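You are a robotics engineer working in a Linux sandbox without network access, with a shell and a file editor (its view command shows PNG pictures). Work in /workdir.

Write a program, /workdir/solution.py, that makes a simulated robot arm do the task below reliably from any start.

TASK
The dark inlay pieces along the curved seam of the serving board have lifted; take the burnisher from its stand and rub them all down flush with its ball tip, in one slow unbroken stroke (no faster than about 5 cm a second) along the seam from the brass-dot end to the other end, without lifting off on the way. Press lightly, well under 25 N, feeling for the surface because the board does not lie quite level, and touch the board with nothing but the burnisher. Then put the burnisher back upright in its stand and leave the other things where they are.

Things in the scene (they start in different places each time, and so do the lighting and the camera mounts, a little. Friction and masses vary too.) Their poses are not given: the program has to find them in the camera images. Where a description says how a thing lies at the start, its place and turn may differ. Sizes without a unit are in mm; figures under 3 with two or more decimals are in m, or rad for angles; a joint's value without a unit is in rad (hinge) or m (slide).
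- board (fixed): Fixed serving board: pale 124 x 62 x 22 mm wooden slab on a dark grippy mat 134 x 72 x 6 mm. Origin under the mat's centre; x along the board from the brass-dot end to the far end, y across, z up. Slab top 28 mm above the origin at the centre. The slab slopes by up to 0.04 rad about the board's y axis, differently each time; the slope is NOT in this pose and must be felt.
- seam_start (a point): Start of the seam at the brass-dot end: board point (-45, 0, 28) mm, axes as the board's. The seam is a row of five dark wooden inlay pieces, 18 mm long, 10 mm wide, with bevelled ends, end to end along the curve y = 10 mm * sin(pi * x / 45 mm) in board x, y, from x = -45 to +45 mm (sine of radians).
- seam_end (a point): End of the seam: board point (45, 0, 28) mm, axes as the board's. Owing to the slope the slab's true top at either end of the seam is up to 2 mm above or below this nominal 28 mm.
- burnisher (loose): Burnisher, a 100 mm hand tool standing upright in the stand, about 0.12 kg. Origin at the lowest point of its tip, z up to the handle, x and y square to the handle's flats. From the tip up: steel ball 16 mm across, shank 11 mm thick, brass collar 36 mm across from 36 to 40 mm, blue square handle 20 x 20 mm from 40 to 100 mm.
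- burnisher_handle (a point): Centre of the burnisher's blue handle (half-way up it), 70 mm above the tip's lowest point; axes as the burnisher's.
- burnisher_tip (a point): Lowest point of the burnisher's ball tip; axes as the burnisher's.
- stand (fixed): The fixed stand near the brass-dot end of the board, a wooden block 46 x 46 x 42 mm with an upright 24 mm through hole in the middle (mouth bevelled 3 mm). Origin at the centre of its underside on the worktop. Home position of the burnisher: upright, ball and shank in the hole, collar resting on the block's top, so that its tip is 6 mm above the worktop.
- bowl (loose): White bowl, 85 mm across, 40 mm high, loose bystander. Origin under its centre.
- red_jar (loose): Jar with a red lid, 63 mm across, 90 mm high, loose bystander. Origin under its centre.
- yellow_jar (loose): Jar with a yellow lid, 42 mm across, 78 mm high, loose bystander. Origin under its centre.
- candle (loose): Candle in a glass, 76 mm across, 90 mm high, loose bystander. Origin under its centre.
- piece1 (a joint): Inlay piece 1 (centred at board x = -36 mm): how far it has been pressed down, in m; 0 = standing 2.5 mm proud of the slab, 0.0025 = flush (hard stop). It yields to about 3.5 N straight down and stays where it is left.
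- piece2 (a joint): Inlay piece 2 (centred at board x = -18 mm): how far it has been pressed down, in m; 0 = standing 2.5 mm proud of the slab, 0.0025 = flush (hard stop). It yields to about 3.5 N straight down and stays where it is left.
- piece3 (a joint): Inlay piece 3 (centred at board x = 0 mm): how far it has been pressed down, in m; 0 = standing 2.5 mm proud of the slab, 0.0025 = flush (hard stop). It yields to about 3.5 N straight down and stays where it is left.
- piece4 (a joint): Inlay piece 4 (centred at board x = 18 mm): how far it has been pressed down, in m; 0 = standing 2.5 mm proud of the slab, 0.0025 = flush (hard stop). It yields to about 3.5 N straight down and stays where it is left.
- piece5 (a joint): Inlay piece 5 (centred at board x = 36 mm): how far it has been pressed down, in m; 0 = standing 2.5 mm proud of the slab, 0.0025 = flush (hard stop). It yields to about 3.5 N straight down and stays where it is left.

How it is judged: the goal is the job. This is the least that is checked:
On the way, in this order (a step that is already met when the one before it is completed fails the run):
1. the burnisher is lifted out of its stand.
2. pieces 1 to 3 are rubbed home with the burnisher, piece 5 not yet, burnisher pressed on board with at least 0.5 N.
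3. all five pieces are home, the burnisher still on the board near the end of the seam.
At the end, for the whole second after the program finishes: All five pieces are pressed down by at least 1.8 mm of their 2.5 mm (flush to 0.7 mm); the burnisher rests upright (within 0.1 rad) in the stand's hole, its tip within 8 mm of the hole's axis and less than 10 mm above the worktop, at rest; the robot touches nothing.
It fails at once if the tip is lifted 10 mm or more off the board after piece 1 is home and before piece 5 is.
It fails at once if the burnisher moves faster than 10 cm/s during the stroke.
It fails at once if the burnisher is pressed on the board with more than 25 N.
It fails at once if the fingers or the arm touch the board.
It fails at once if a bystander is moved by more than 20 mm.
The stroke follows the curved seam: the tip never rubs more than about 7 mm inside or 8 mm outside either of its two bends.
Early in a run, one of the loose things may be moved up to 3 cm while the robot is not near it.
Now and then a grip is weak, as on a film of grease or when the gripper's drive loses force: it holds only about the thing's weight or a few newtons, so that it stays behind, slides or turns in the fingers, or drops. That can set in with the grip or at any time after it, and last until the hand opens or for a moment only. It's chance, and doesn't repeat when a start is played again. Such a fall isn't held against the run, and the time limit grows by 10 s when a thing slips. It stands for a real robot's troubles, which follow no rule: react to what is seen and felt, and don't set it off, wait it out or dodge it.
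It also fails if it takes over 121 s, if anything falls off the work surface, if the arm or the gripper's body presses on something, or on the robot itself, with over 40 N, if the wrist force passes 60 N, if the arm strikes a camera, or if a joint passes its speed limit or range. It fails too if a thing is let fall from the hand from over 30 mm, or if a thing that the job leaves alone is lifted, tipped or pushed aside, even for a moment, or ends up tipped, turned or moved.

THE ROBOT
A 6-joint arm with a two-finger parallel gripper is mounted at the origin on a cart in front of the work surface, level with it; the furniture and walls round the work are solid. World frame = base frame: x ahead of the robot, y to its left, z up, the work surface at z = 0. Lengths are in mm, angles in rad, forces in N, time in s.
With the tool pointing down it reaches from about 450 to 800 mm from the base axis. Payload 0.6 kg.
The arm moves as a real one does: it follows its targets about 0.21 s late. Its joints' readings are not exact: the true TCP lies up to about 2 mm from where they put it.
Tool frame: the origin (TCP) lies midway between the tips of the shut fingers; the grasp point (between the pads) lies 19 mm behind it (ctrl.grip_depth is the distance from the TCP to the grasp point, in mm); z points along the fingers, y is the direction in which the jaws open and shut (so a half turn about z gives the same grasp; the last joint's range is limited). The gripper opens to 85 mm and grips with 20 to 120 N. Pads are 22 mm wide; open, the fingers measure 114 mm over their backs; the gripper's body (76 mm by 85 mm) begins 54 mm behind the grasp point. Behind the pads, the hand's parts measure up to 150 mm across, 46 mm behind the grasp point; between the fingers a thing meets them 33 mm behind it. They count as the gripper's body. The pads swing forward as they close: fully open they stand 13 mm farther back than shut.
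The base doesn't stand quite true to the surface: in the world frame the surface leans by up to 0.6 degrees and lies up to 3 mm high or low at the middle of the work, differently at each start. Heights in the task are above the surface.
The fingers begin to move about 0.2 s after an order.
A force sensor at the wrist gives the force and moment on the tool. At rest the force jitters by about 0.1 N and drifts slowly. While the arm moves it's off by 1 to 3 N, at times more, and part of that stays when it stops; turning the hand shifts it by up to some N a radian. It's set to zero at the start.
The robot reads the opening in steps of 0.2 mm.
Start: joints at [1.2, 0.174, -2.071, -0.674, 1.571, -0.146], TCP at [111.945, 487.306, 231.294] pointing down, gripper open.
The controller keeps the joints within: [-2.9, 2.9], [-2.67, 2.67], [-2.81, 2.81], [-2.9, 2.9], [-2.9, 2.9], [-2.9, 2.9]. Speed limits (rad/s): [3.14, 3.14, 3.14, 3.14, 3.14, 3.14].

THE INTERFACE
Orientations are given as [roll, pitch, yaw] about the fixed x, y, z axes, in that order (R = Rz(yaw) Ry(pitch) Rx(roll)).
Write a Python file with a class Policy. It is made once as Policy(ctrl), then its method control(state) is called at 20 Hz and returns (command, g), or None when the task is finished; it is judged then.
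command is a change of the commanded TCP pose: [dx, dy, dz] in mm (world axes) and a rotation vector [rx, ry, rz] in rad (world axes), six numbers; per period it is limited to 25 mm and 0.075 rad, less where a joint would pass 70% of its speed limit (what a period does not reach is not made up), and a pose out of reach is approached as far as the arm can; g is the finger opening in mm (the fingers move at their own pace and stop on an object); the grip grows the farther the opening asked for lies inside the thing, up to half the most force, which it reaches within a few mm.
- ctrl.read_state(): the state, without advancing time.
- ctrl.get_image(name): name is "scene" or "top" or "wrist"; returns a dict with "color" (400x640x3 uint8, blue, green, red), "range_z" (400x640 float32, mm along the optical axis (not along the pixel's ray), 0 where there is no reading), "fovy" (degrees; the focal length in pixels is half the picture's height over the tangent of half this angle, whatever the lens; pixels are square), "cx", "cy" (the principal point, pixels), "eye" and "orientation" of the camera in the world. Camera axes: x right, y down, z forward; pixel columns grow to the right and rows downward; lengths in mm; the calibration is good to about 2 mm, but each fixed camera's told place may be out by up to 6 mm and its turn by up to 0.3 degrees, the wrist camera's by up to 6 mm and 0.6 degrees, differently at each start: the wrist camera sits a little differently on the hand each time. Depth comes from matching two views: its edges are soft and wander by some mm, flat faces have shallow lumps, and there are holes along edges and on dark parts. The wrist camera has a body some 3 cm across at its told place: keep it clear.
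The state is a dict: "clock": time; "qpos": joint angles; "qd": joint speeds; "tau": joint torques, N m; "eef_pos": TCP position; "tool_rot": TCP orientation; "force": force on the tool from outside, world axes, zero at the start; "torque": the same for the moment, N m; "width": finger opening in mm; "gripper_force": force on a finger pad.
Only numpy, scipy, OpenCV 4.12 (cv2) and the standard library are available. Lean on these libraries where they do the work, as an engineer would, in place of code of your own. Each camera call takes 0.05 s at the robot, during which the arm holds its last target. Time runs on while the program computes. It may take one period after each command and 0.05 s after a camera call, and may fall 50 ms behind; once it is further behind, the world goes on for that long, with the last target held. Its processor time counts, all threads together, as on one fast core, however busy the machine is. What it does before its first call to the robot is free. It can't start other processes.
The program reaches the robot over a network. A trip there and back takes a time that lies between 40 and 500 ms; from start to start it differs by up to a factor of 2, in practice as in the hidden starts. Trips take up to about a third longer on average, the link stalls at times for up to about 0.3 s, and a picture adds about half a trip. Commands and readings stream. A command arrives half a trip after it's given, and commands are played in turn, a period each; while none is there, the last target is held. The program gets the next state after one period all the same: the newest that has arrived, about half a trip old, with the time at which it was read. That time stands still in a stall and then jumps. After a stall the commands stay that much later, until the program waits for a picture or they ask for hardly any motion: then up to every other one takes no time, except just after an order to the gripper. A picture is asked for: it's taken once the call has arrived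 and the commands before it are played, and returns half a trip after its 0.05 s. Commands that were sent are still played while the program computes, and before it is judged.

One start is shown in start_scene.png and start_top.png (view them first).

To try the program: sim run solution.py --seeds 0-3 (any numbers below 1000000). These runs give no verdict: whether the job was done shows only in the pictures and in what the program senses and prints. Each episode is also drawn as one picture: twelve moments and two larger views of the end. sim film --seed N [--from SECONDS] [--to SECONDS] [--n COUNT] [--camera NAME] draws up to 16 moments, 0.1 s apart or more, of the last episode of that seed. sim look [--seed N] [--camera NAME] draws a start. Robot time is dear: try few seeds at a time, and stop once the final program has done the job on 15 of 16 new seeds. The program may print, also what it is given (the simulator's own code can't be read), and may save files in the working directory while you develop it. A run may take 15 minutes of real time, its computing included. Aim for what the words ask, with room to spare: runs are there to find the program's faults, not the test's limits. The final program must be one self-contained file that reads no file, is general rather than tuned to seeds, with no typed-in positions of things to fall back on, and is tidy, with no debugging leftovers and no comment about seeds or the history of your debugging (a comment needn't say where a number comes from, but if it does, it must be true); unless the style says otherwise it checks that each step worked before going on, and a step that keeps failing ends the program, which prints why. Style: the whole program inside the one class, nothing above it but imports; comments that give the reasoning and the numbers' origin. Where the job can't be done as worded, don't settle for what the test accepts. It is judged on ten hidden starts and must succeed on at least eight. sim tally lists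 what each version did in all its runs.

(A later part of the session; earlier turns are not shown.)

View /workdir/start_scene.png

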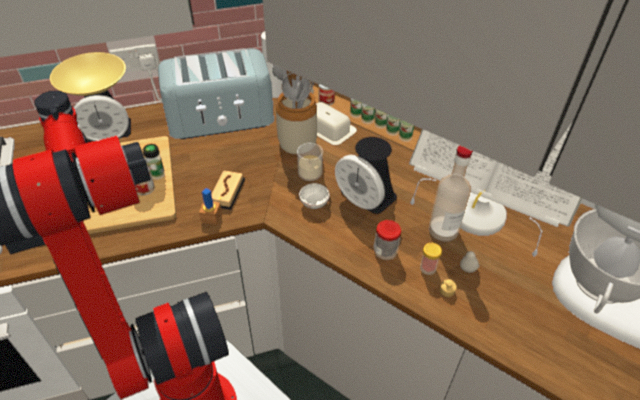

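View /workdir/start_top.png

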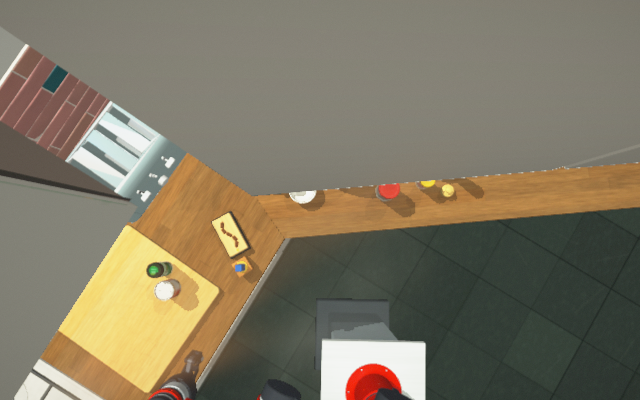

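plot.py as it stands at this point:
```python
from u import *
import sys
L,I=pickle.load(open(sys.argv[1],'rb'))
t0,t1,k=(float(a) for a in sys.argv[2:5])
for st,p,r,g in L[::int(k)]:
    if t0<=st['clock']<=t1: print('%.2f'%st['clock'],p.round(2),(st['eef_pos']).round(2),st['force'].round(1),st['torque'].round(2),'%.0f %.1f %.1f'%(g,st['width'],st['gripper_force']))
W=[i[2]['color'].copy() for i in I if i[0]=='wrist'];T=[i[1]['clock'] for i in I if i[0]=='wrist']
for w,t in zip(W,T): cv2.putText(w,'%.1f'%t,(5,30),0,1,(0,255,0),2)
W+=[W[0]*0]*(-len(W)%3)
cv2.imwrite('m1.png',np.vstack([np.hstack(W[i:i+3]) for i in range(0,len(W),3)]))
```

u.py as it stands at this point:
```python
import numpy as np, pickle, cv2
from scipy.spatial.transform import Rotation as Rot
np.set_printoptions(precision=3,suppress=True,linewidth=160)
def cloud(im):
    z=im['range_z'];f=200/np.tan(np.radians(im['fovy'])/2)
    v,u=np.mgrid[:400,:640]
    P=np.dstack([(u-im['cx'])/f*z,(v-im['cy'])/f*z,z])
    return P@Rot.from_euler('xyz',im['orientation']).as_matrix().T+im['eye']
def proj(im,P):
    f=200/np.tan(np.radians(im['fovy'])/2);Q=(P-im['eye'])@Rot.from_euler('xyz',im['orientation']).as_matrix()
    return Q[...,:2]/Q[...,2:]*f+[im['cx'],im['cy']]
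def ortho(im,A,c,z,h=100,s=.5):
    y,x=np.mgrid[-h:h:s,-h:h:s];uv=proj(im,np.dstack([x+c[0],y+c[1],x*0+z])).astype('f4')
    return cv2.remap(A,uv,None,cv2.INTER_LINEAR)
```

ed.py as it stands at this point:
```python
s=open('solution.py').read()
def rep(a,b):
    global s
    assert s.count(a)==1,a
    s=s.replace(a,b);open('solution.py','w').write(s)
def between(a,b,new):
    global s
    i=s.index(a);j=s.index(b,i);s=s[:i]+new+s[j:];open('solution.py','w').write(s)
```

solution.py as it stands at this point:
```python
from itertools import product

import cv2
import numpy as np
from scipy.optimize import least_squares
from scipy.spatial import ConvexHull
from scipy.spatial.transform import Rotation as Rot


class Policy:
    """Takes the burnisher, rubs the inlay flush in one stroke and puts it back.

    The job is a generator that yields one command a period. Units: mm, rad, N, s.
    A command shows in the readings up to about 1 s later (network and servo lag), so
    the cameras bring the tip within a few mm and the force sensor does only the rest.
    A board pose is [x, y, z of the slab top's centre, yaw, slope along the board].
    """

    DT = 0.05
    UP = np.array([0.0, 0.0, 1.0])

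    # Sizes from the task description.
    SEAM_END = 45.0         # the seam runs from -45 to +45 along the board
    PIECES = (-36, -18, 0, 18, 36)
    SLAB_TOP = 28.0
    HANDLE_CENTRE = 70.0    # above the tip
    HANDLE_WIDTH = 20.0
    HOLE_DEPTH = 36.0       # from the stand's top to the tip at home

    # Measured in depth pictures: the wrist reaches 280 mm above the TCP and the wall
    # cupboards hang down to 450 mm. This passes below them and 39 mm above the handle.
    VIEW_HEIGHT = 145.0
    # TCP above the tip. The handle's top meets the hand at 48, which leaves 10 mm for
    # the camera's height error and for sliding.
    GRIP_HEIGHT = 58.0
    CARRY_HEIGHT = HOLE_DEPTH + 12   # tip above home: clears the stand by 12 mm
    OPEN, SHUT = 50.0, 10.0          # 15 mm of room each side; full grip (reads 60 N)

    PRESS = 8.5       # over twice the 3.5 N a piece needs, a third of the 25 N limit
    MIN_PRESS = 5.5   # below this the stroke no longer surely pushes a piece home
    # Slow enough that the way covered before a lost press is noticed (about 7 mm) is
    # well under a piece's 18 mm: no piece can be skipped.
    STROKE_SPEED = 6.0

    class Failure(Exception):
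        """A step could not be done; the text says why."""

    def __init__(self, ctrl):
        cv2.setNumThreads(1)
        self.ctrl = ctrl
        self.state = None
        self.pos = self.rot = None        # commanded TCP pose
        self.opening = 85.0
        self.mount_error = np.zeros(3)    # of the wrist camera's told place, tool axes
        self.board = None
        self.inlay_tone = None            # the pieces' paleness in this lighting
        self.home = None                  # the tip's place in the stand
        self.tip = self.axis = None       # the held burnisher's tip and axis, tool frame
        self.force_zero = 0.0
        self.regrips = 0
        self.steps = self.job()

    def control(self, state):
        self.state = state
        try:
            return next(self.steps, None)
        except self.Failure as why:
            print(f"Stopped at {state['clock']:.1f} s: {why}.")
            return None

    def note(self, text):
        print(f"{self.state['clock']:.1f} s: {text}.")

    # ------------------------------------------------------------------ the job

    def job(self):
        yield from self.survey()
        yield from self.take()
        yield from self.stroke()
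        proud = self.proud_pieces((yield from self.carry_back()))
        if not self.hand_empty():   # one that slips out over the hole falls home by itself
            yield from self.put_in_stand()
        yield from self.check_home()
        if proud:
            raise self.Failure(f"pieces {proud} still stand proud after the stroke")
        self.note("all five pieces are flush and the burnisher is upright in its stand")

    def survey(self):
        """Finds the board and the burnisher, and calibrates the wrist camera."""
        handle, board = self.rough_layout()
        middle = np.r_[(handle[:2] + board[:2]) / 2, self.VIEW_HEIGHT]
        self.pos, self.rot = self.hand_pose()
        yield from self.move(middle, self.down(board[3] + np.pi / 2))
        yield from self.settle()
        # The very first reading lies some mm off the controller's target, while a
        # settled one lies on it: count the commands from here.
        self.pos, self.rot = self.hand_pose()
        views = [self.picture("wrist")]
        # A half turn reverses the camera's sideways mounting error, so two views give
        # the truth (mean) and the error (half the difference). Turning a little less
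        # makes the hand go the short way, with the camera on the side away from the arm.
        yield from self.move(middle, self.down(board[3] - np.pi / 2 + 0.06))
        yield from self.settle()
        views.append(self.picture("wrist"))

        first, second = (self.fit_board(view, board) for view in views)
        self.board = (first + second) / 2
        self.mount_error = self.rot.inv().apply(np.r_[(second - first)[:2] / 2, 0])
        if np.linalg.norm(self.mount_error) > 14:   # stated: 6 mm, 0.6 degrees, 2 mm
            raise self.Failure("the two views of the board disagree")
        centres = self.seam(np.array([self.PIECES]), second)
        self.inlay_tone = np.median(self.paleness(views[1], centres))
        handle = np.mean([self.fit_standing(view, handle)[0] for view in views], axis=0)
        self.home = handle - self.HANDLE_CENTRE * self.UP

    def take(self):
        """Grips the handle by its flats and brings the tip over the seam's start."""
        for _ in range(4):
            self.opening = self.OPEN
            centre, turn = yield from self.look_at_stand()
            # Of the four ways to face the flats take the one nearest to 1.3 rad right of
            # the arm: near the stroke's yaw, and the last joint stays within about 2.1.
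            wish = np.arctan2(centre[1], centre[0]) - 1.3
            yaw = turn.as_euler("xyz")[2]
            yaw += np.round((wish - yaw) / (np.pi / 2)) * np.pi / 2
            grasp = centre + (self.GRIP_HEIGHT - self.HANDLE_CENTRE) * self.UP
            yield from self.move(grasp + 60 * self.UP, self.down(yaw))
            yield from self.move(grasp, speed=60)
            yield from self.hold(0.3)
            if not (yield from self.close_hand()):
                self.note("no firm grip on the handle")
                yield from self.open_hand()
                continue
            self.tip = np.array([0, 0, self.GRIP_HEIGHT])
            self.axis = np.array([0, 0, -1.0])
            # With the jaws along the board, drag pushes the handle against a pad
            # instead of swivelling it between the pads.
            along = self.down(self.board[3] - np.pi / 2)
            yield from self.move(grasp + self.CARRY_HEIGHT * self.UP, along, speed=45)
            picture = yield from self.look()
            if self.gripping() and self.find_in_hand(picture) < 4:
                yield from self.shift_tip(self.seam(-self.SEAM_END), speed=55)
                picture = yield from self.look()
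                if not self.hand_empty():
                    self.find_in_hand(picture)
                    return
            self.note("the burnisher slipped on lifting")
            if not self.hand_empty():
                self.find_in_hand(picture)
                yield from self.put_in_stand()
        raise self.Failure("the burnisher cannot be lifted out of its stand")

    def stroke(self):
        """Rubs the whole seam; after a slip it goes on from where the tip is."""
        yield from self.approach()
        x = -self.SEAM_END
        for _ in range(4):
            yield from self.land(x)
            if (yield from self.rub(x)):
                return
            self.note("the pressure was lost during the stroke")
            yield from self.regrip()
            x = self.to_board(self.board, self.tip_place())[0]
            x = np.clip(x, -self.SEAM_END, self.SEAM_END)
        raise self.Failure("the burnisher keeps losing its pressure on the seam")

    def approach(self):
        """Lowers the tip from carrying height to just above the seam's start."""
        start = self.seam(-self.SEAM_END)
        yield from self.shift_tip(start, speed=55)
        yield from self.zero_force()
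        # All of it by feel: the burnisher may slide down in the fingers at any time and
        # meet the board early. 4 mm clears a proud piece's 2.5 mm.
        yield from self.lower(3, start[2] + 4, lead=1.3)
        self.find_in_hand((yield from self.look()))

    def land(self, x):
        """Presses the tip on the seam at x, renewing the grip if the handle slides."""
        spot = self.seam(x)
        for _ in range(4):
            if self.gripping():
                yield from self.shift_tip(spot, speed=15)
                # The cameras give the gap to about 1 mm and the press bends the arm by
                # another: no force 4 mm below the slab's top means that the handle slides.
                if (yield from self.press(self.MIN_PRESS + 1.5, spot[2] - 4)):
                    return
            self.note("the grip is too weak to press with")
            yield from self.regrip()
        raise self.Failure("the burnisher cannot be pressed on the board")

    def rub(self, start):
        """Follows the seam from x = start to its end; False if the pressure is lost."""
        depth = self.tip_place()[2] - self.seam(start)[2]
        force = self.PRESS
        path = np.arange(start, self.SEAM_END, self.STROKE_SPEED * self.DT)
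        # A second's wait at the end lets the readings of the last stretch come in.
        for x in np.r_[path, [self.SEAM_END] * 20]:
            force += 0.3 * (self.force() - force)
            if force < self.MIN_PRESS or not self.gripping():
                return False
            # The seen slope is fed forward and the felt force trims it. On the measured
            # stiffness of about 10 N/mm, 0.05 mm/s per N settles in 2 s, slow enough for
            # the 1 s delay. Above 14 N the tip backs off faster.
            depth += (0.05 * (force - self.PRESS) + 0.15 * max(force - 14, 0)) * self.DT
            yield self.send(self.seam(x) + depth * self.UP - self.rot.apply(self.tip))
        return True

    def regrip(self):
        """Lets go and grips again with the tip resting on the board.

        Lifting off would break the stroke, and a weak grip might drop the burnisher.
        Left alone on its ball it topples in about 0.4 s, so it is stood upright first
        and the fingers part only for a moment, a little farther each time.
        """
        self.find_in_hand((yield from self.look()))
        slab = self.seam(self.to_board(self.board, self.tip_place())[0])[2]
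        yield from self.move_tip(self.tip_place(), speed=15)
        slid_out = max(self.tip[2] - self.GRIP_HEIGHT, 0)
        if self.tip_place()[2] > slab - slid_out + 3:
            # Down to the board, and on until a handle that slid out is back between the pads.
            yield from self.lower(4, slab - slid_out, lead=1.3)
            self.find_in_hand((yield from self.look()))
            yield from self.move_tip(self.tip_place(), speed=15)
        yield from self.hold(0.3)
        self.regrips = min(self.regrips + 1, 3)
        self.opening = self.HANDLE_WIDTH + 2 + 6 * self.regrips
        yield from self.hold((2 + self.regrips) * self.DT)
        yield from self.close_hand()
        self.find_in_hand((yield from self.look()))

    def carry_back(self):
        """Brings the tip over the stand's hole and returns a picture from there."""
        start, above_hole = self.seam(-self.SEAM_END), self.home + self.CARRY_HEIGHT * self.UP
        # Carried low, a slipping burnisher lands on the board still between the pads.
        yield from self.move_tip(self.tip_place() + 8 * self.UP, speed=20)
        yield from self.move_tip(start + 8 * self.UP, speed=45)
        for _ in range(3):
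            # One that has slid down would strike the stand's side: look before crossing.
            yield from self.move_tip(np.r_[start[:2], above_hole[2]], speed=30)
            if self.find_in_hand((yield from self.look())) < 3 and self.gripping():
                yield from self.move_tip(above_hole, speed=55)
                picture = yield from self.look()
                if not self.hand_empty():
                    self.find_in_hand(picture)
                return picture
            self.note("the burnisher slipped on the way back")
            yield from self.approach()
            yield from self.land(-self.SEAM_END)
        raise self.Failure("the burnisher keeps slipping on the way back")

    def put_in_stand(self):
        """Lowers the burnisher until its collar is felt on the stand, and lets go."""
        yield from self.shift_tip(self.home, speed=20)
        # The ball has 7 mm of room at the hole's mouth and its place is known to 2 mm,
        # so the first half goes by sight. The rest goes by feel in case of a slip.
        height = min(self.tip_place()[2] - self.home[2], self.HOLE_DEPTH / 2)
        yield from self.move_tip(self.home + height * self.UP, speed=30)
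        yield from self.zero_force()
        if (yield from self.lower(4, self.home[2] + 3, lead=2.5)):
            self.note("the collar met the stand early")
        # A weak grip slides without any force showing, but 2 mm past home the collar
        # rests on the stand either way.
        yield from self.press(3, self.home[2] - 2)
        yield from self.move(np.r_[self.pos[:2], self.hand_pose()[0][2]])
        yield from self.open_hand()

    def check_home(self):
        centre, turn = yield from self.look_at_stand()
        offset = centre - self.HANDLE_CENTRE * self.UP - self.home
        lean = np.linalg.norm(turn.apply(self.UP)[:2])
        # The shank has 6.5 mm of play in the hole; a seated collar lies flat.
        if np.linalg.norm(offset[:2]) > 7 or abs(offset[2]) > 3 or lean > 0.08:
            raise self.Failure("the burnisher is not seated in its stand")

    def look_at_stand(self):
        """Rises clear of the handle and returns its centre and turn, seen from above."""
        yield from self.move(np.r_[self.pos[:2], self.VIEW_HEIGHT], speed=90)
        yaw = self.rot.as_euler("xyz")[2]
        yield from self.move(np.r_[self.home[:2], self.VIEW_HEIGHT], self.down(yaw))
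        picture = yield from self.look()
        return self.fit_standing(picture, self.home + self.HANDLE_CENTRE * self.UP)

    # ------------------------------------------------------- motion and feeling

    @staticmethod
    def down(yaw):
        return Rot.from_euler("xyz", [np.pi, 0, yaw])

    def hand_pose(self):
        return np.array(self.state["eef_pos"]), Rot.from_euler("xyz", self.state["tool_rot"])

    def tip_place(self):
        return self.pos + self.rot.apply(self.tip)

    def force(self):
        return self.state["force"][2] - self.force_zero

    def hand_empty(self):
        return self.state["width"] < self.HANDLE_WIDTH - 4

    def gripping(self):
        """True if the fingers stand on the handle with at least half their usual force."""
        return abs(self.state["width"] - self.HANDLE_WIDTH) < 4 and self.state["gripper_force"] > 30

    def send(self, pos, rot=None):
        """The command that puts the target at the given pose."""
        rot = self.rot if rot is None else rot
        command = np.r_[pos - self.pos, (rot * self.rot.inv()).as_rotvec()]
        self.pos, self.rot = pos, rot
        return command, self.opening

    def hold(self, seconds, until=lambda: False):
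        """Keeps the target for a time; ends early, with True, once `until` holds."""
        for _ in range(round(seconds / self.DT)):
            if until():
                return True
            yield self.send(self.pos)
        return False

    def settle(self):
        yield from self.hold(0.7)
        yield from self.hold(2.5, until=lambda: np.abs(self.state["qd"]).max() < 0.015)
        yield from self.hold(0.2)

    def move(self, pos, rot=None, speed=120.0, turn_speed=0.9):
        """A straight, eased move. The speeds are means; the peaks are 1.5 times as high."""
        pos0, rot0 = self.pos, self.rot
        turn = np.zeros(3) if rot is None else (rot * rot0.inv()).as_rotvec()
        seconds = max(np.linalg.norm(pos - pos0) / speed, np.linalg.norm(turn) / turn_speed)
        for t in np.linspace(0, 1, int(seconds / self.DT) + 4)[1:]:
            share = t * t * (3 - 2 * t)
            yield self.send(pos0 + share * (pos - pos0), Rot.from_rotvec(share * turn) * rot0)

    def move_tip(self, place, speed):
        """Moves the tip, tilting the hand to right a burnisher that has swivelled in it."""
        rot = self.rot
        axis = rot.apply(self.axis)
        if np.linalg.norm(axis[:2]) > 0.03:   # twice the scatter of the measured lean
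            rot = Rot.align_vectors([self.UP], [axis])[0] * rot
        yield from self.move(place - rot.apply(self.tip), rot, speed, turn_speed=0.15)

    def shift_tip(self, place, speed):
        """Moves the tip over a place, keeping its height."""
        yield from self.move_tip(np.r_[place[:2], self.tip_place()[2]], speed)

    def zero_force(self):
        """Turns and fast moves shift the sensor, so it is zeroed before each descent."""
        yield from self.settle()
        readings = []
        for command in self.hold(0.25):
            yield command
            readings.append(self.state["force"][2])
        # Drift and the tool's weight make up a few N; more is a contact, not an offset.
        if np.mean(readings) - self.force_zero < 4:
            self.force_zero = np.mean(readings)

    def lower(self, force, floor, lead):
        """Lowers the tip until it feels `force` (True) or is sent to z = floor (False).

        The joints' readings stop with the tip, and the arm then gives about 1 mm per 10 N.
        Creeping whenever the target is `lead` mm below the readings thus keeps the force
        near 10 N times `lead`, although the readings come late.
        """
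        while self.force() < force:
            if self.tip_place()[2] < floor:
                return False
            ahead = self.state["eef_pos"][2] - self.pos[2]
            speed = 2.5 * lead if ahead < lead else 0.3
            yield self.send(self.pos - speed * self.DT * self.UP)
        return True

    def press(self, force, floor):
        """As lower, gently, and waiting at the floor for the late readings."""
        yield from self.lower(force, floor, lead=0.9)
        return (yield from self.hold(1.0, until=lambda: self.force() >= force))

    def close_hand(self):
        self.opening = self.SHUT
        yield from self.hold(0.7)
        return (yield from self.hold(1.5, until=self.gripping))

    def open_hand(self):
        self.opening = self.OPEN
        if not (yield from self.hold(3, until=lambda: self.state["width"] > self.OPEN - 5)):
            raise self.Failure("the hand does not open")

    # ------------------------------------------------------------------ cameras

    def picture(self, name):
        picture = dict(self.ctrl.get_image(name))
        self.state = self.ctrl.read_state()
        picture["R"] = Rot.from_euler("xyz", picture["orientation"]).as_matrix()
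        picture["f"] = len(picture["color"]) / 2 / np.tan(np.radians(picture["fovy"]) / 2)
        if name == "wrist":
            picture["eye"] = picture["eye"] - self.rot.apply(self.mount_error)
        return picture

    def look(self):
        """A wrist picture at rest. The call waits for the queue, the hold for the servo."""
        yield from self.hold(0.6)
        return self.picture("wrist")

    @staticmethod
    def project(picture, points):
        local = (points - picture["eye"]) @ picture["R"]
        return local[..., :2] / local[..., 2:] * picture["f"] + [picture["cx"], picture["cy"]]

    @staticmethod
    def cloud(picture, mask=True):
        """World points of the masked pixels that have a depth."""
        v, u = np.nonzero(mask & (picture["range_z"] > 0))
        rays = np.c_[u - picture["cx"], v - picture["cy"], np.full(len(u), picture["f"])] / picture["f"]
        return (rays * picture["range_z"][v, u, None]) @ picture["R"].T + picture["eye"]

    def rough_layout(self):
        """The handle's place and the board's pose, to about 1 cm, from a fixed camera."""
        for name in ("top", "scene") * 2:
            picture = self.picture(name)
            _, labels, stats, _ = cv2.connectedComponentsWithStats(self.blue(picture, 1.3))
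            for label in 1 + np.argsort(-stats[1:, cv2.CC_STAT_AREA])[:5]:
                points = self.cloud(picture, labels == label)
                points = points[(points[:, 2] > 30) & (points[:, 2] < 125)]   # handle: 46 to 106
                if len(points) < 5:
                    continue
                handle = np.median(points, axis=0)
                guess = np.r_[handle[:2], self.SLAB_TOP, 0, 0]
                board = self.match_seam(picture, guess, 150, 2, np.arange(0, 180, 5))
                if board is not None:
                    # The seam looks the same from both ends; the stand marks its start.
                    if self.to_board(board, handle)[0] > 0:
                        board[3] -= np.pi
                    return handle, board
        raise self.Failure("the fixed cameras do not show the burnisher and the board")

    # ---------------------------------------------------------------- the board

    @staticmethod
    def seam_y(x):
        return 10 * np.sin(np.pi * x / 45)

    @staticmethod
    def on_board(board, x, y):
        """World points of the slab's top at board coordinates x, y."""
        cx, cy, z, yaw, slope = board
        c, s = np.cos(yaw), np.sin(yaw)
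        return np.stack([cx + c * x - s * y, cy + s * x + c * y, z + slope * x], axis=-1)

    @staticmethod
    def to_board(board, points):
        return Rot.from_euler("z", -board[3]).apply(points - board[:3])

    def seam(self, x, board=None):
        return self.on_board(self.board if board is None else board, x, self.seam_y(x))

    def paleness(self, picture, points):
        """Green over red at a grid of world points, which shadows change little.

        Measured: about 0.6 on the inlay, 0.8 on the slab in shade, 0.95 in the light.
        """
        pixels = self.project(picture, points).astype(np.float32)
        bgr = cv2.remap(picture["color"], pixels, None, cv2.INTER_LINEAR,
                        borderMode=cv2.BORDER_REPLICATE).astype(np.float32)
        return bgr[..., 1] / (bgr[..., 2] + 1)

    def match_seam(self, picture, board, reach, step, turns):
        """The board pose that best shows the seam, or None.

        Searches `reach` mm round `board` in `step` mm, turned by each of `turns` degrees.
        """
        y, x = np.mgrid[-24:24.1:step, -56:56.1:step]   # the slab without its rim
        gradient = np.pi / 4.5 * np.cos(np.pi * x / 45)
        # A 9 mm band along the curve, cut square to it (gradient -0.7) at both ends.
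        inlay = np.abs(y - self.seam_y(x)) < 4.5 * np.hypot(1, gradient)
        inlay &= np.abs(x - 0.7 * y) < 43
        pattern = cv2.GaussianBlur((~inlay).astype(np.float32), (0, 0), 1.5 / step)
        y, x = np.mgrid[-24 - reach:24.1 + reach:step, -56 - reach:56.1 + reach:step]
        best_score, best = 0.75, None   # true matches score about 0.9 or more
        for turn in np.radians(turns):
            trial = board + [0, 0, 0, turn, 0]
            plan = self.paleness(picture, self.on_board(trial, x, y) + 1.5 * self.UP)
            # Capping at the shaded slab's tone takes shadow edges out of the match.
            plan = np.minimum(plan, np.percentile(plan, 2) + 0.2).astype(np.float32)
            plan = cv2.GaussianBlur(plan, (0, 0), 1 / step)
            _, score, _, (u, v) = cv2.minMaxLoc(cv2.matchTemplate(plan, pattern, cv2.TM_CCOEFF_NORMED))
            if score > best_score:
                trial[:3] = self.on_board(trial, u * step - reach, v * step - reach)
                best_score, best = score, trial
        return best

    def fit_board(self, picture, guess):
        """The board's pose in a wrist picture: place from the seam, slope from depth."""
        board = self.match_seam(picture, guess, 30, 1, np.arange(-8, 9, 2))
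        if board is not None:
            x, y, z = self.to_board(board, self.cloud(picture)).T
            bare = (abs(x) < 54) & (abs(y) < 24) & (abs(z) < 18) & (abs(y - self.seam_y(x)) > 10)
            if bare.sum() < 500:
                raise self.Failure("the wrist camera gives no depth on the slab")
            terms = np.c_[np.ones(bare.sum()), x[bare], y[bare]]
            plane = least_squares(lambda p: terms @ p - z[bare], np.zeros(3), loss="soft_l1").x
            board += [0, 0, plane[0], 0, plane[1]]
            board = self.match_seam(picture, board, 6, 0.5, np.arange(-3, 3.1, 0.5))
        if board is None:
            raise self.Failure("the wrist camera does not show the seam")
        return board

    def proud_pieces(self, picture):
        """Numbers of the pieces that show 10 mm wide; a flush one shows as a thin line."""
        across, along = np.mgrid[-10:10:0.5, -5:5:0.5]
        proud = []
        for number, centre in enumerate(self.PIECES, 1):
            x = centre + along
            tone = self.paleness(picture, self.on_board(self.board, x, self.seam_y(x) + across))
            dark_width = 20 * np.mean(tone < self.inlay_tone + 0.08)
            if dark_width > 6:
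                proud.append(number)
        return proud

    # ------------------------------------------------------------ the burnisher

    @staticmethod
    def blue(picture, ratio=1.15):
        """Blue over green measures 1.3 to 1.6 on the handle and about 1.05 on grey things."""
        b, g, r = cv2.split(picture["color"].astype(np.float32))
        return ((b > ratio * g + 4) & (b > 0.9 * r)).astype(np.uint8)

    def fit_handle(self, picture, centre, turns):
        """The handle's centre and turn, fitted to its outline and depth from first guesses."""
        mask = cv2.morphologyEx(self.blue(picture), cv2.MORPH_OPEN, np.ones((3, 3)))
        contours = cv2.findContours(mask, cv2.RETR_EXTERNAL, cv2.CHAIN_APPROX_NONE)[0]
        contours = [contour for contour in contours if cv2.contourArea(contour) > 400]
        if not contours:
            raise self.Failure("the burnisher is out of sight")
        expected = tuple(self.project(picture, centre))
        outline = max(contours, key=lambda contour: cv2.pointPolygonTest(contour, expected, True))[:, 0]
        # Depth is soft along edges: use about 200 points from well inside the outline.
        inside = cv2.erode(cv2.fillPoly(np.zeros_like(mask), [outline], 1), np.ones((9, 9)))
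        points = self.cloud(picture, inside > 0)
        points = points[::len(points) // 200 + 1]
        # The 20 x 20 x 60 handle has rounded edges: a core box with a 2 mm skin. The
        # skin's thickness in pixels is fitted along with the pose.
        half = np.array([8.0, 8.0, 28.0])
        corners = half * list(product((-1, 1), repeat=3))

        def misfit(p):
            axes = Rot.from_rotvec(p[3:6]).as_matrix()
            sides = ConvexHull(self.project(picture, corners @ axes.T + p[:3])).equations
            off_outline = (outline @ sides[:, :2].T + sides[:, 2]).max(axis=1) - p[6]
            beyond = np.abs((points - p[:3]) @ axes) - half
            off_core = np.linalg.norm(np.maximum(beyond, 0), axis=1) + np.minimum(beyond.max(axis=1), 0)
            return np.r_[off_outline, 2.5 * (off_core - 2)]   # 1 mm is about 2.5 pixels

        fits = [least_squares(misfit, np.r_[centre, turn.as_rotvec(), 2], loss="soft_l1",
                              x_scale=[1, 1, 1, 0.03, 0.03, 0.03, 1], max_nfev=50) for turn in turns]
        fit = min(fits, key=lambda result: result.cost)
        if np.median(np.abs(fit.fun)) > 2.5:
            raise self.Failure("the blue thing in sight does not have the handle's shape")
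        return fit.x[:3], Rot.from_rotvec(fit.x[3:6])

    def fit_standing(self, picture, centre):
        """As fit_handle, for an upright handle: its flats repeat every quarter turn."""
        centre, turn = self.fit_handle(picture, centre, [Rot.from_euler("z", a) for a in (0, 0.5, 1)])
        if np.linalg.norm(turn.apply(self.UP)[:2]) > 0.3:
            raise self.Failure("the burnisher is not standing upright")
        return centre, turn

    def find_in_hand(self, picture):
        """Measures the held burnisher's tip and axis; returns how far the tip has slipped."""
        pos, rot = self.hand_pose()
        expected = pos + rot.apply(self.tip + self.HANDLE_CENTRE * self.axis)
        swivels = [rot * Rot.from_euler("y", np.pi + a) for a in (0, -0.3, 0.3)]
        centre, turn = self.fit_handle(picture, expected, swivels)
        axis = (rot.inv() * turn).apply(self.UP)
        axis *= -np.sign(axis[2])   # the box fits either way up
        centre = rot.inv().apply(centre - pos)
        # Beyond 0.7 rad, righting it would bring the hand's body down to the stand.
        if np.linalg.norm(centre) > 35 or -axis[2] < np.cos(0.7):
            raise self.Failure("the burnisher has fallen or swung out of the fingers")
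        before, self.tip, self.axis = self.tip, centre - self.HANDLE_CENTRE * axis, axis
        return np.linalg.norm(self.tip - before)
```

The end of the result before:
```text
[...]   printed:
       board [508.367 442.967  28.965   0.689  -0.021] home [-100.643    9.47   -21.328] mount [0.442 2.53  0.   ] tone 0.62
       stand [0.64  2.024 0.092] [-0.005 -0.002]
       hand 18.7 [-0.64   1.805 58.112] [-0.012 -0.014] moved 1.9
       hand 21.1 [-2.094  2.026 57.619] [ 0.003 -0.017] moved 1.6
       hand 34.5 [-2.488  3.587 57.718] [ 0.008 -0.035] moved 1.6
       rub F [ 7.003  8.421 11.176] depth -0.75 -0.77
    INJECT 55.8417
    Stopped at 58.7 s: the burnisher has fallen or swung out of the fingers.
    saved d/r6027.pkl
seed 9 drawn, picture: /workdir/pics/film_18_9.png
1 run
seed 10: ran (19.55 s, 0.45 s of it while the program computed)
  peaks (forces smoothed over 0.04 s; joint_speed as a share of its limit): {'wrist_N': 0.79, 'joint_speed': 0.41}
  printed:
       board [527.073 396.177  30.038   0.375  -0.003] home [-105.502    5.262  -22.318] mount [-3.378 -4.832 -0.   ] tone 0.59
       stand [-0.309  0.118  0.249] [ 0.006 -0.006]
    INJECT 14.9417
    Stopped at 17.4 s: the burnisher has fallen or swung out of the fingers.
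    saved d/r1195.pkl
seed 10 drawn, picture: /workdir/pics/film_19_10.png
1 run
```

```bash
cd /workdir; (cat solution.py harness.txt; cat <<'E'
    def job(s):
        yield from s.survey()
        s.opening = 50
        c, t = yield from s.look_at_stand()
        yaw = t.as_euler("xyz")[2]; yaw += np.round((np.arctan2(c[1], c[0]) - 1.3 - yaw) / (np.pi / 2)) * np.pi / 2
        yield from s.move(c + 50 * s.UP, s.down(yaw))
        yield from s.move(c - 14 * s.UP, speed=60)
        s.opening = 27; s.tip = np.array([0, 0, 40.]); s.axis = np.array([0, 0, -1.])
        yield from s.zero_force()
        r = yield from s.lower(3, s.home[2] - 8, 1.2)
        yield from s.hold(1)
        z = s.state['eef_pos'][2]; print('contact', r, z - s.home[2], z, s.state['force'])
        yield from s.look()
        yield from s.move(np.r_[s.pos[:2], z + 3]); yield from s.close_hand(); yield from s.hold(.5)
        print(s.state['width'], s.state['gripper_force'], s.state['force']); yield from s.look()
        s.opening = 27; yield from s.hold(.5)
        yield from s.move(np.r_[s.pos[:2], z + .3]); yield from s.close_hand(); yield from s.hold(.5)
        print(s.state['width'], s.state['gripper_force'], s.state['force']); yield from s.look()
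E
) > ex.py; sim run ex.py --seeds 9; python3 plot.py $(ls -t d/r*.pkl|head -1) 0 0 4
```

View /workdir/m1.png

```text
seed 9: ran (35.86 s, 0.33 s of it while the program computed)
  peaks (forces smoothed over 0.04 s; joint_speed as a share of its limit): {'wrist_N': 6.89, 'joint_speed': 0.41}
  printed:
       board [508.367 442.967  28.951   0.689  -0.021] home [-100.416    9.859  -21.359] mount [0.442 2.53  0.   ] tone 0.62
       stand [0.323 1.558 0.149] [ 0.    -0.004]
    contact True 38.430832992567474 46.022909856903496 [-3.59  -2.389  6.756]
    19.434 60.42267680168152 [-2.169 -1.632 -1.365]
    19.680000000000003 29.639821350574493 [-1.916 -1.676  2.416]
    saved d/r6027.pkl
seed 9 drawn, picture: /workdir/pics/film_20_9.png
1 run
0.00 [110.18 482.17 223.29] [109.94 482.26 223.41] [0. 0. 0.] [ 0.   -0.01 -0.01] 85 85.4 0.0
```

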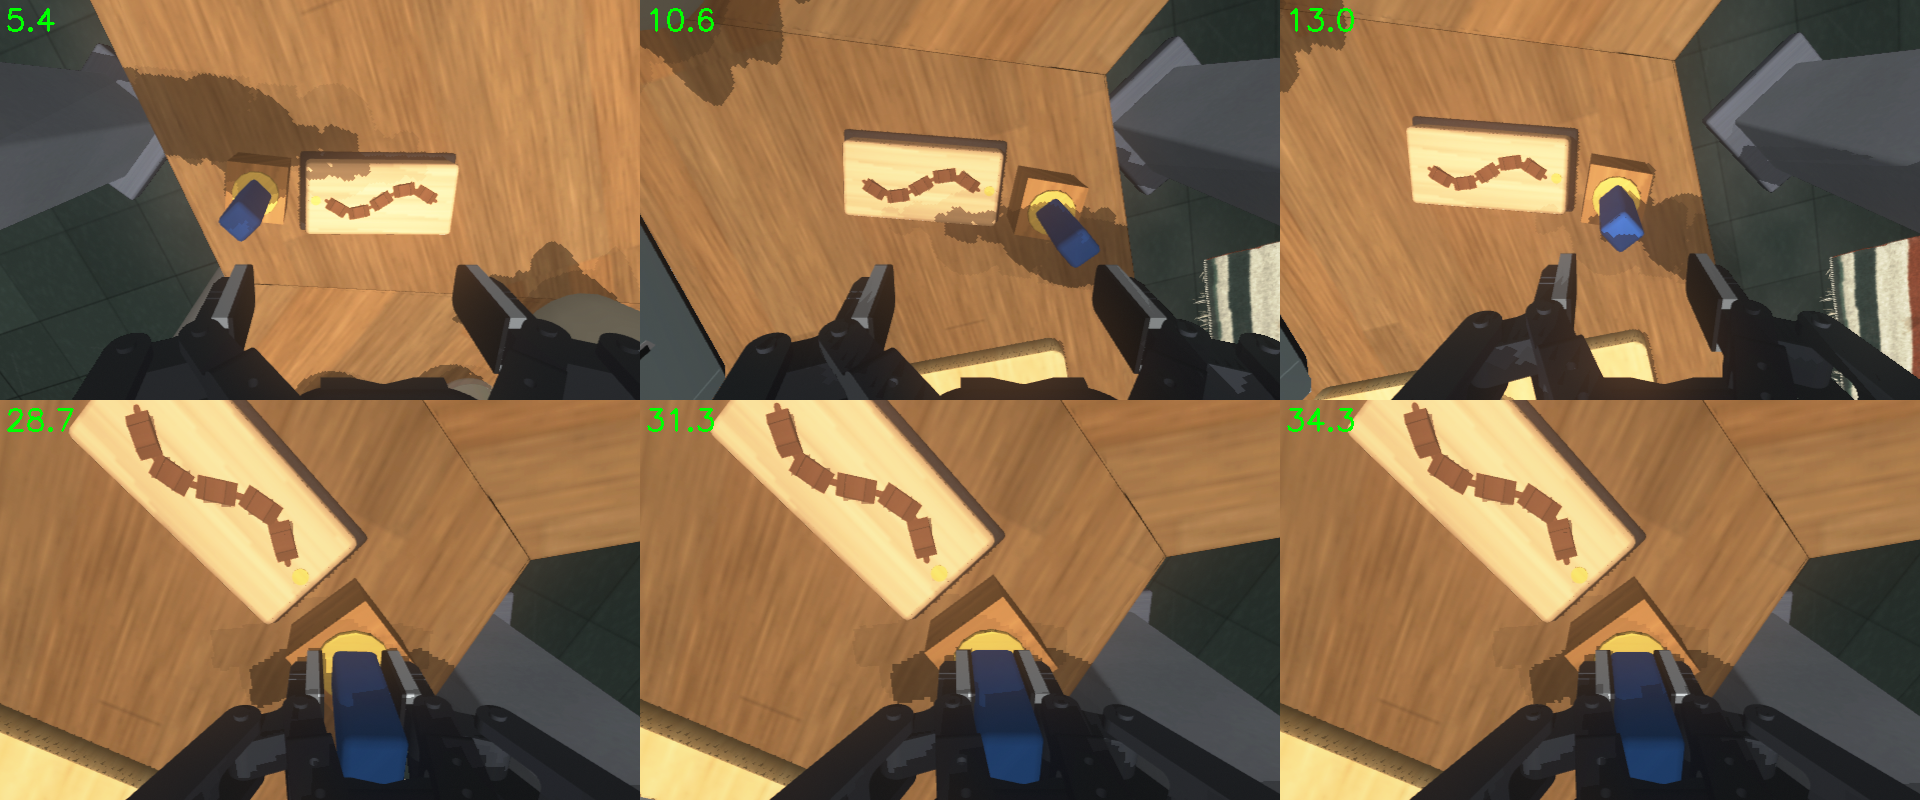

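```bash
cd /workdir; cat > t3.py <<'E'
from u import *
import glob,sys
from solution import Policy
T=[]
for f in sys.argv[1:]:
    L,I=pickle.load(open(f,'rb'));W=[i[2] for i in I if i[0]=='wrist'];row=[]
    for im in (W[2],W[min(4,len(W)-1)]):
        c=cv2.resize(im['color'][170:400,270:420],None,fx=2,fy=2,interpolation=0);m=cv2.resize(Policy.blue(im)[170:400,270:420],None,fx=2,fy=2,interpolation=0)
        f=c.astype('f4');r=cv2.applyColorMap(np.clip((f[...,0]/(f[...,1]+3)-.8)*255,0,255).astype('u1'),cv2.COLORMAP_TURBO)
        cv2.drawContours(c,cv2.findContours(m,1,1)[0],-1,(0,255,0),1);row+=[c]
    T.append(np.vstack(row+[r]))
cv2.imwrite('m1.png',np.hstack(T))
E
python3 t3.py d/r6027.pkl d/r9952.pkl d/r6812.pkl d/r2721.pkl d/r7225.pkl d/r6157.pkl
```

View /workdir/m1.png

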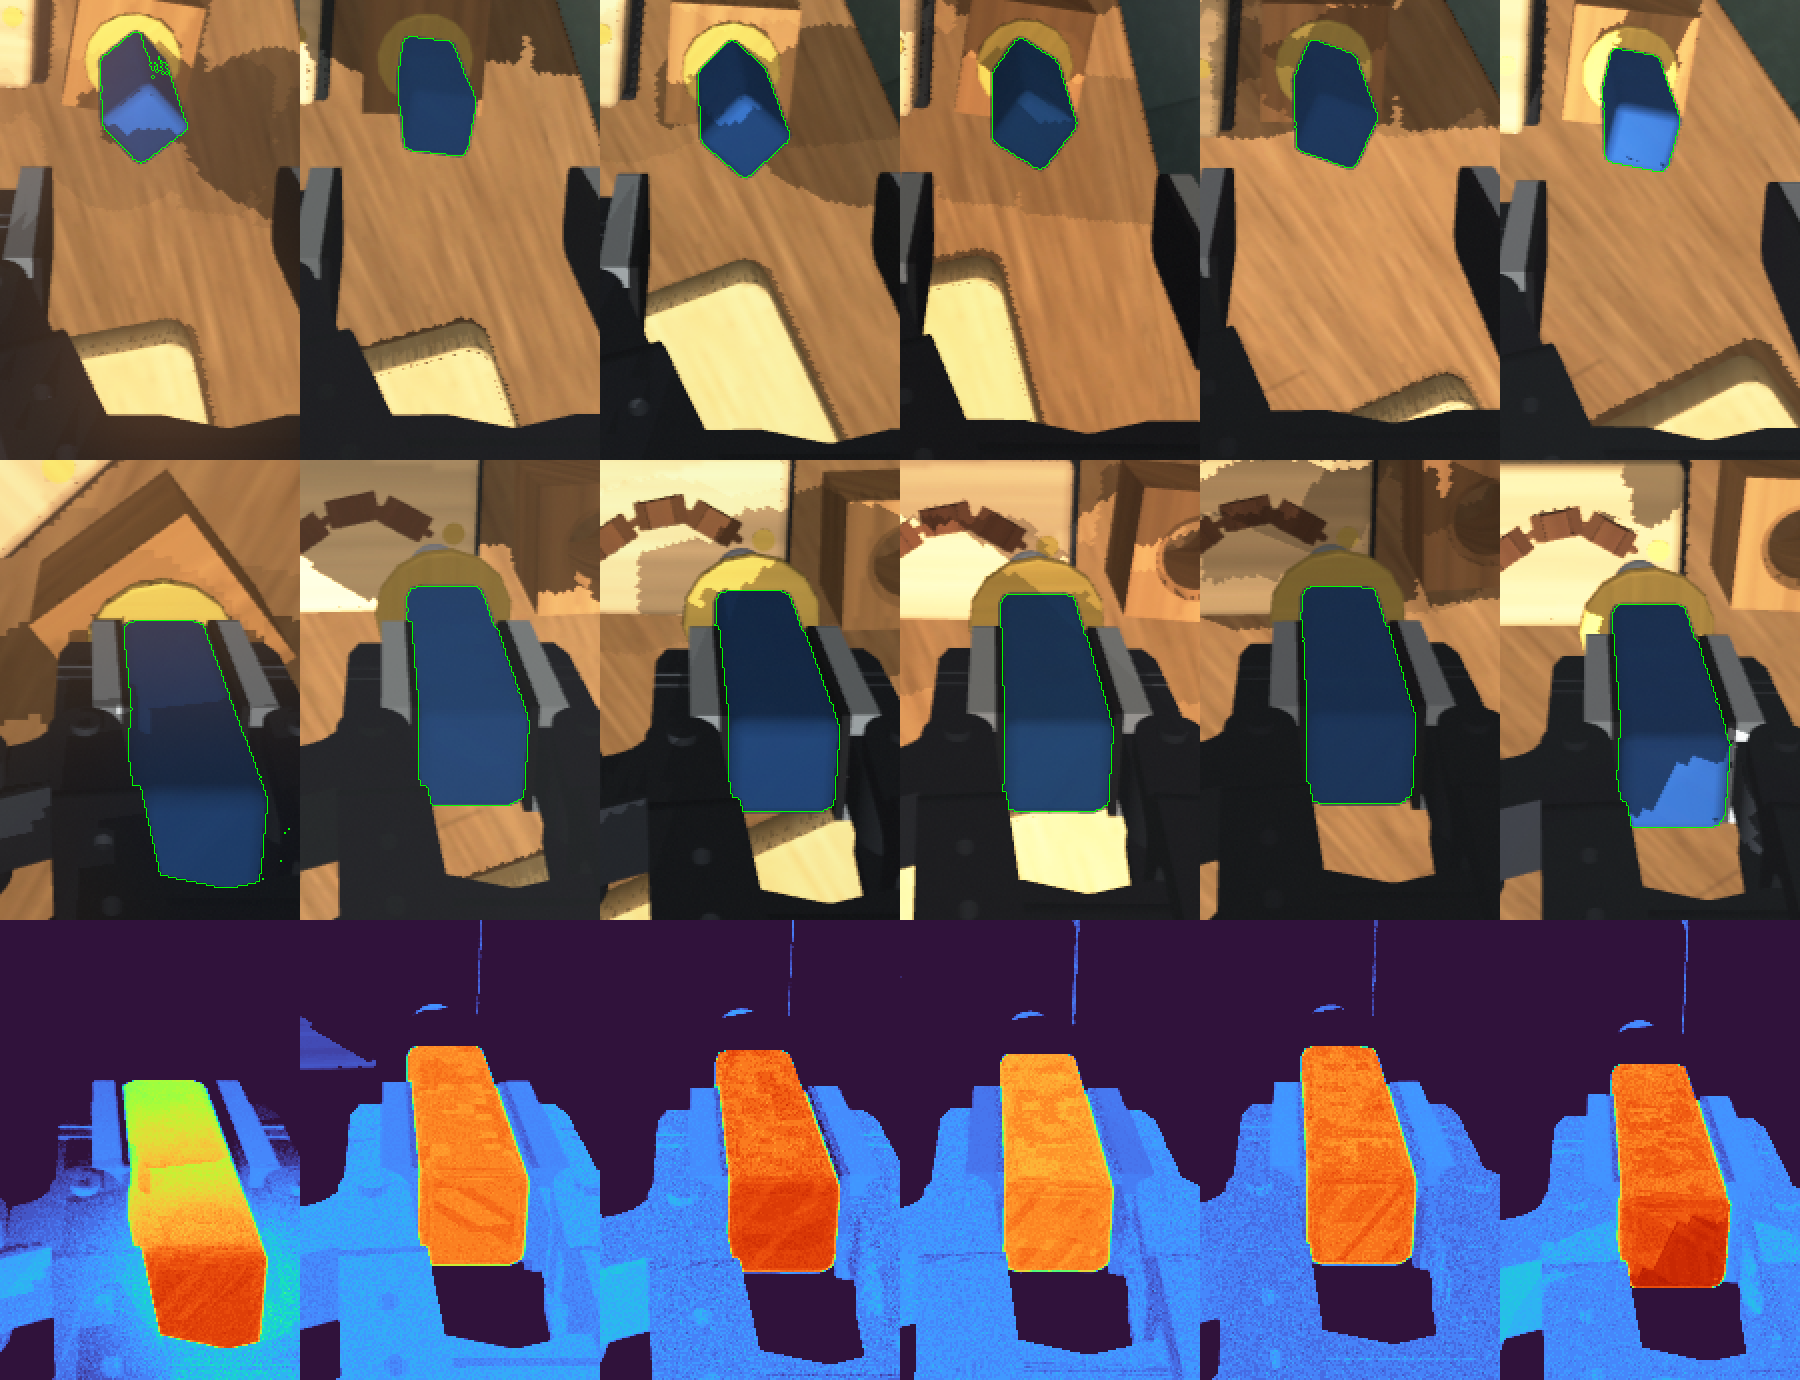

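```bash
cd /workdir; cp solution.py old.py; python3 - <<'E'
from ed import *
between("        proud = self.proud_pieces((yield","        yield from self.check_home()",'''        picture = yield from self.carry_back()
        proud = self.proud_pieces(picture)
        # A burnisher that slips out over the hole falls home by itself.
        if self.find_in_hand(picture) is not None:
            yield from self.put_in_stand()
        yield from self.open_hand()
''')
between("            picture = yield from self.look()\n            if self.gripping() and","        raise self.Failure(\"the burnisher cannot be lifted",'''            slip = self.find_in_hand((yield from self.look()))
            if slip is not None and slip < self.SLIP and self.gripping():
                yield from self.shift_tip(self.seam(-self.SEAM_END), speed=55)
                if self.find_in_hand((yield from self.look())) is not None:
                    return
            elif slip is not None:
                yield from self.put_in_stand()
            self.note("the burnisher slipped on lifting")
            yield from self.open_hand()
''')
between("        yield from self.approach()\n        x = -self","        raise self.Failure(\"the burnisher keeps losing",'''        yield from self.approach()
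        x = -self.SEAM_END
        slipped = abs(self.tip[2] - self.GRIP_HEIGHT) > self.SLIP
        for _ in range(4):
            yield from self.land(x, self.PROOF_PRESS if slipped else self.MIN_PRESS + 1.5)
            if (yield from self.rub(x)):
                return
            self.note("the pressure was lost during the stroke")
            slipped = True
            yield from self.measure_slip()
            x = self.to_board(self.board, self.tip_place())[0]
            x = np.clip(x, -self.SEAM_END, self.SEAM_END)
''')
rep('''start[2] + 4, lead=1.3)
        self.find_in_hand((yield from self.look()))''','''start[2] + 4, lead=1.4)
        yield from self.measure_slip()''')
between("    def land(self, x):","        raise self.Failure(\"the burnisher cannot be pressed",'''    def land(self, x, force):
        """Presses the tip on the seam at x, renewing the grip if the handle slides."""
        spot = self.seam(x)
        for _ in range(3):
            yield from self.shift_tip(spot, speed=15)
            # The cameras give the gap to about 1.5 mm and the press bends the arm by
            # 1 mm: no force 4.5 mm below the slab's top means that the handle slides.
            if (yield from self.press(force, spot[2] - 4.5)):
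                return
            self.note("the grip is too weak to press with")
            yield from self.regrip(spot[2])
''')
between("    def regrip(self):","    def carry_back",'''    def regrip(self, slab):
        """Renews a sliding grip with the tip resting on the slab, whose top is at z = slab.

        Lifting off would break the stroke, and a weak grip might drop the burnisher.
        Let go on its ball it topples in under half a second, so the hand slides down the
        handle first and holds the collar down with its fingertips while the jaws are apart.
        """
        deepest = slab - (self.tip[2] - self.COLLAR_TOP) - 8   # 8 for the camera's height error
        yield from self.lower(self.PROOF_PRESS, deepest + 20, lead=1.6)
        yield from self.press(self.PROOF_PRESS, deepest)
        self.opening = 28.0   # clear of the 20 mm handle, still over the 36 mm collar
        yield from self.hold(2, until=lambda: self.state["width"] > 27)
        yield from self.hold(0.2)
        if not (yield from self.press(4, deepest)):
            raise self.Failure("the burnisher fell over while the grip was renewed")
        # This deep, a full grip would pinch the handle between the fingers' links. The
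        # pads just steady it while the hand rises to the usual height, and grip there.
        self.opening = self.HANDLE_WIDTH + 0.2
        yield from self.hold(0.4)
        yield from self.move(self.pos + (self.GRIP_HEIGHT - self.COLLAR_TOP) * self.UP, speed=50)
        yield from self.close_hand()
        yield from self.measure_slip()

''')
between("            if self.find_in_hand((yield from self.look())) < 3","            self.note(\"the burnisher slipped on the way",'''            if (yield from self.measure_slip()) < self.SLIP and self.gripping():
                yield from self.move_tip(above_hole, speed=55)
                return (yield from self.look())
''')
rep("self.land(-self.SEAM_END)","self.land(-self.SEAM_END, self.PROOF_PRESS)")
rep("is felt on the stand, and lets go.","is felt on the stand.")
rep("""self.hand_pose()[0][2]])
        yield from self.open_hand()
""","""self.hand_pose()[0][2]])   # unload the arm
""")
rep("""        picture = yield from self.look()
        return self.fit_standing(picture, self.home + self.HANDLE_CENTRE * self.UP)
""","""        expected = self.home + self.HANDLE_CENTRE * self.UP
        centre, turn = self.fit_standing((yield from self.look()), expected)
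        if np.linalg.norm(centre - expected) > 20:
            raise self.Failure("the burnisher is not in its stand")
        return centre, turn
""")
rep("yield from self.lower(force, floor, lead=0.9)","yield from self.lower(force, floor, lead=max(0.9, 0.11 * force))")
rep("    HANDLE_WIDTH = 20.0\n","    COLLAR_TOP = 40.0       # above the tip\n    HANDLE_WIDTH = 20.0\n")
rep("# 15 mm of room each side; full grip (reads 60 N)\n","# 15 mm of room each side; full grip (reads 60 N)\n    SLIP = 4.0                       # twice the scatter of the tip's seen place in the hand\n")
between("    PRESS = 8.5","    # Slow enough",'''    PRESS = 8.5          # over twice the 3.5 N a piece needs, a third of the 25 N limit
    MIN_PRESS = 5.5      # below this the stroke no longer surely pushes a piece home
    PROOF_PRESS = 10.0   # after a slip the grip must show that it bears more than PRESS
''')
between("    @staticmethod\n    def blue(","        contours = cv2.findContours",'''    @staticmethod
    def blueness(picture):
        """Blue over green. Measured: up to 1.6 on the handle, 1.0 on grey, 0.6 on wood."""
        b, g, _ = cv2.split(picture["color"].astype(np.float32))
        return b / (g + 3)

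    def blue(self, picture):
        b, _, r = cv2.split(picture["color"])
        return ((self.blueness(picture) > 1.3) & (b > r)).astype(np.uint8)

    def handle_mask(self, picture):
        """Haze on the lens pales parts of the handle: grow the sure blue out to its edges."""
        blueness = self.blueness(picture)
        sure = cv2.erode(self.blue(picture), np.ones((3, 3)))
        outside = (blueness < 0.85) | (cv2.dilate(sure, np.ones((61, 61))) == 0)
        markers = (sure + 2 * outside).astype(np.int32)
        relief = cv2.cvtColor(cv2.convertScaleAbs(blueness, alpha=128), cv2.COLOR_GRAY2BGR)
        return (cv2.watershed(relief, markers) == 1).astype(np.uint8)

    def fit_handle(self, picture, centre, turns):
        """The handle's centre and turn, fitted to its outline and depth from first guesses."""
        mask = self.handle_mask(picture)
''')
rep("self.blue(picture, 1.3)","self.blue(picture)")
rep('''"""Measures the held burnisher's tip and axis; returns how far the tip has slipped."""''','''"""Updates the held tip and axis. Returns how far the tip slipped, None if not held."""''')
between("        # Beyond 0.7 rad","        before, self.tip",'''        # Not held: under 6 mm of the handle between the pads, or swung out so far that
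        # righting it would bring the hand's body down to the stand.
        if np.linalg.norm(centre[:2]) > 25 or centre[2] > 24 or -axis[2] < np.cos(0.7):
            return None
        centre[1] = axis[1] = 0   # the jaws centre it better than the camera can tell
''')
import ed
open('solution.py','a').write('''
    def measure_slip(self):
        """As find_in_hand with a new picture, where losing the burnisher ends the job."""
        slip = self.find_in_hand((yield from self.look()))
        if slip is None:
            raise self.Failure("the burnisher has fallen out of the fingers")
        return slip
''')
E
cat > t4.py <<'E'
from u import *
import glob,sys
import solution,old
class C:
    def get_image(s,n): return s.im
    def read_state(s): return s.st
for f in sys.argv[1:]:
    L,I=pickle.load(open(f,'rb'));print(f)
    for n,st,im,pos,rv,me in I[1:7]:
        o=[]
        for M in (old,solution):
            c=C();c.im=im;c.st=st;p=M.Policy(c);p.rot=Rot.from_rotvec(rv);p.mount_error=I[-1][5];P=p.picture(n)
            g=np.median(p.cloud(P,p.blue(P)>0),0)
            try: ce,t=p.fit_standing(P,g);o+=[ce.round(1),t.apply(p.UP)[:2],round(t.as_euler('xyz')[2]%1.571,2)]
            except p.Failure as e:o+=[e]
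        print(*o)
E
python3 t4.py d/r6027.pkl d/r9952.pkl d/r6812.pkl d/r3809.pkl d/r7225.pkl d/r6157.pkl
```

```text
d/r6027.pkl
[424.7 386.2  77.3] [ 0.047 -0.02 ] 1.33 [425.1 386.9  77.3] [ 0.018 -0.017] 1.46
[424.4 387.3  77.9] [0.045 0.027] 1.5 [425.  387.5  77.8] [0.023 0.012] 1.48
the blue thing in sight does not have the handle's shape [425.  387.8  77.7] [0.003 0.02 ] 1.48
[442.5 390.4  96. ] [-0.052  0.004] 0.94 [442.9 390.7  95.3] [-0.079 -0.004] 1.12
[441.6 390.4  97.3] [-0.133 -0.034] 1.23 [441.8 390.5  97.3] [-0.144 -0.033] 1.23
[442.3 390.9  95.5] [-0.109 -0.037] 1.32 [442.4 391.   95.5] [-0.098 -0.038] 1.39
d/r9952.pkl
[419.5 375.9  77.1] [-0.021 -0.014] 0.57 [419.5 376.   77.3] [-0.022 -0.011] 0.56
[419.1 376.5  77. ] [-0.014 -0.006] 0.58 [419.  376.5  76.8] [-0.01  -0.008] 0.57
[419.1 376.1  77.2] [-0.03  -0.002] 0.53 [419.2 376.2  77.2] [-0.029 -0.005] 0.55
[418.3 375.6 124.9] [-0.008  0.001] 0.6 [418.2 375.6 124.9] [-0.002 -0.004] 0.61
[468.2 407.8 125. ] [-0.011  0.004] 0.6 [468.2 407.8 125. ] [-0.009  0.   ] 0.6
[468.  408.1 124.8] [-0.006 -0.001] 0.6 [468.  408.1 124.7] [-0.002 -0.003] 0.61
d/r6812.pkl
[371.9 394.5  84.3] [0.002 0.01 ] 1.44 [371.9 394.4  84.3] [0.002 0.014] 1.45
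[371.6 394.5  84.3] [0.007 0.001] 1.42 [371.6 394.4  84.2] [ 0.007 -0.003] 1.41
[371.8 394.9  84.5] [-0.003  0.007] 1.41 [371.7 394.9  84.5] [-0.004  0.005] 1.42
[370.6 394.  132.2] [-0.     0.002] 0.51 [370.6 394.  132.2] [ 0.002 -0.001] 0.5
[425.6 417.2 132.7] [ 0.003 -0.002] 0.52 [425.5 417.2 132.7] [0.    0.003] 0.51
[425.7 416.6 132.1] [-0.007  0.006] 0.5 [425.7 416.6 132.2] [-0.     0.003] 0.51
d/r3809.pkl
[370.4 383.2  79.6] [0.006 0.006] 1.07 [370.4 383.3  79.6] [ 0.005 -0.   ] 1.07
[369.2 383.4  79.5] [ 0.003 -0.01 ] 1.04 [369.2 383.5  79.6] [ 0.014 -0.009] 1.05
[369.7 383.1  79.7] [-0.008  0.002] 1.03 [369.7 383.2  79.7] [-0.009 -0.008] 1.03
[369.3 383.3  79.8] [ 0.014 -0.008] 1.04 [369.2 383.2  79.8] [ 0.01  -0.009] 1.03
[369.1 382.9  79.7] [ 0.007 -0.007] 1.04 [369.1 382.9  79.7] [ 0.012 -0.008] 1.04
[368.9 382.8 125.5] [ 0.008 -0.008] 1.04 [369.  382.8 125.5] [ 0.007 -0.008] 1.04
d/r7225.pkl
[446.4 353.   82.1] [-0.023 -0.006] 0.13 [446.3 353.   82.2] [-0.021 -0.009] 0.14
[446.1 353.8  82.2] [-0.007 -0.006] 0.16 [446.1 353.9  82.4] [-0.007 -0.006] 0.18
[445.8 353.8  82.4] [-0.004 -0.007] 0.15 [445.7 353.9  82.3] [-0.012 -0.006] 0.15
[454.2 340.  150.5] [-0.082  0.153] 1.44 [445.5 353.9 129.2] [0.001 0.002] 0.42
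[492.5 384.1 129.5] [ 0.001 -0.001] 0.4 [492.4 384.1 129.5] [ 0.003 -0.001] 0.41
[492.3 384.1 108.5] [-0.     0.001] 0.4 [492.3 384.2 108.6] [-0.001  0.002] 0.41
d/r6157.pkl
[427.3 350.9  76.6] [-0.022 -0.005] 0.2 [427.3 351.   76.6] [-0.018 -0.005] 0.19
[427.1 352.   77.3] [0.007 0.001] 0.21 [427.  352.   77.4] [ 0.005 -0.   ] 0.2
[427.2 351.5  77. ] [-0.008  0.012] 0.19 [427.2 351.5  77.1] [-0.01   0.012] 0.19
[427.1 351.6 125. ] [ 0.009 -0.004] 0.35 [427.1 351.7 124.9] [ 0.006 -0.001] 0.34
[479.3 375.6 125. ] [ 0.01  -0.003] 0.35 [479.3 375.6 125.1] [ 0.008 -0.004] 0.34
[479.4 375.6 121.7] [ 0.01  -0.003] 0.35 [479.5 375.6 121.6] [ 0.011 -0.003] 0.34
```

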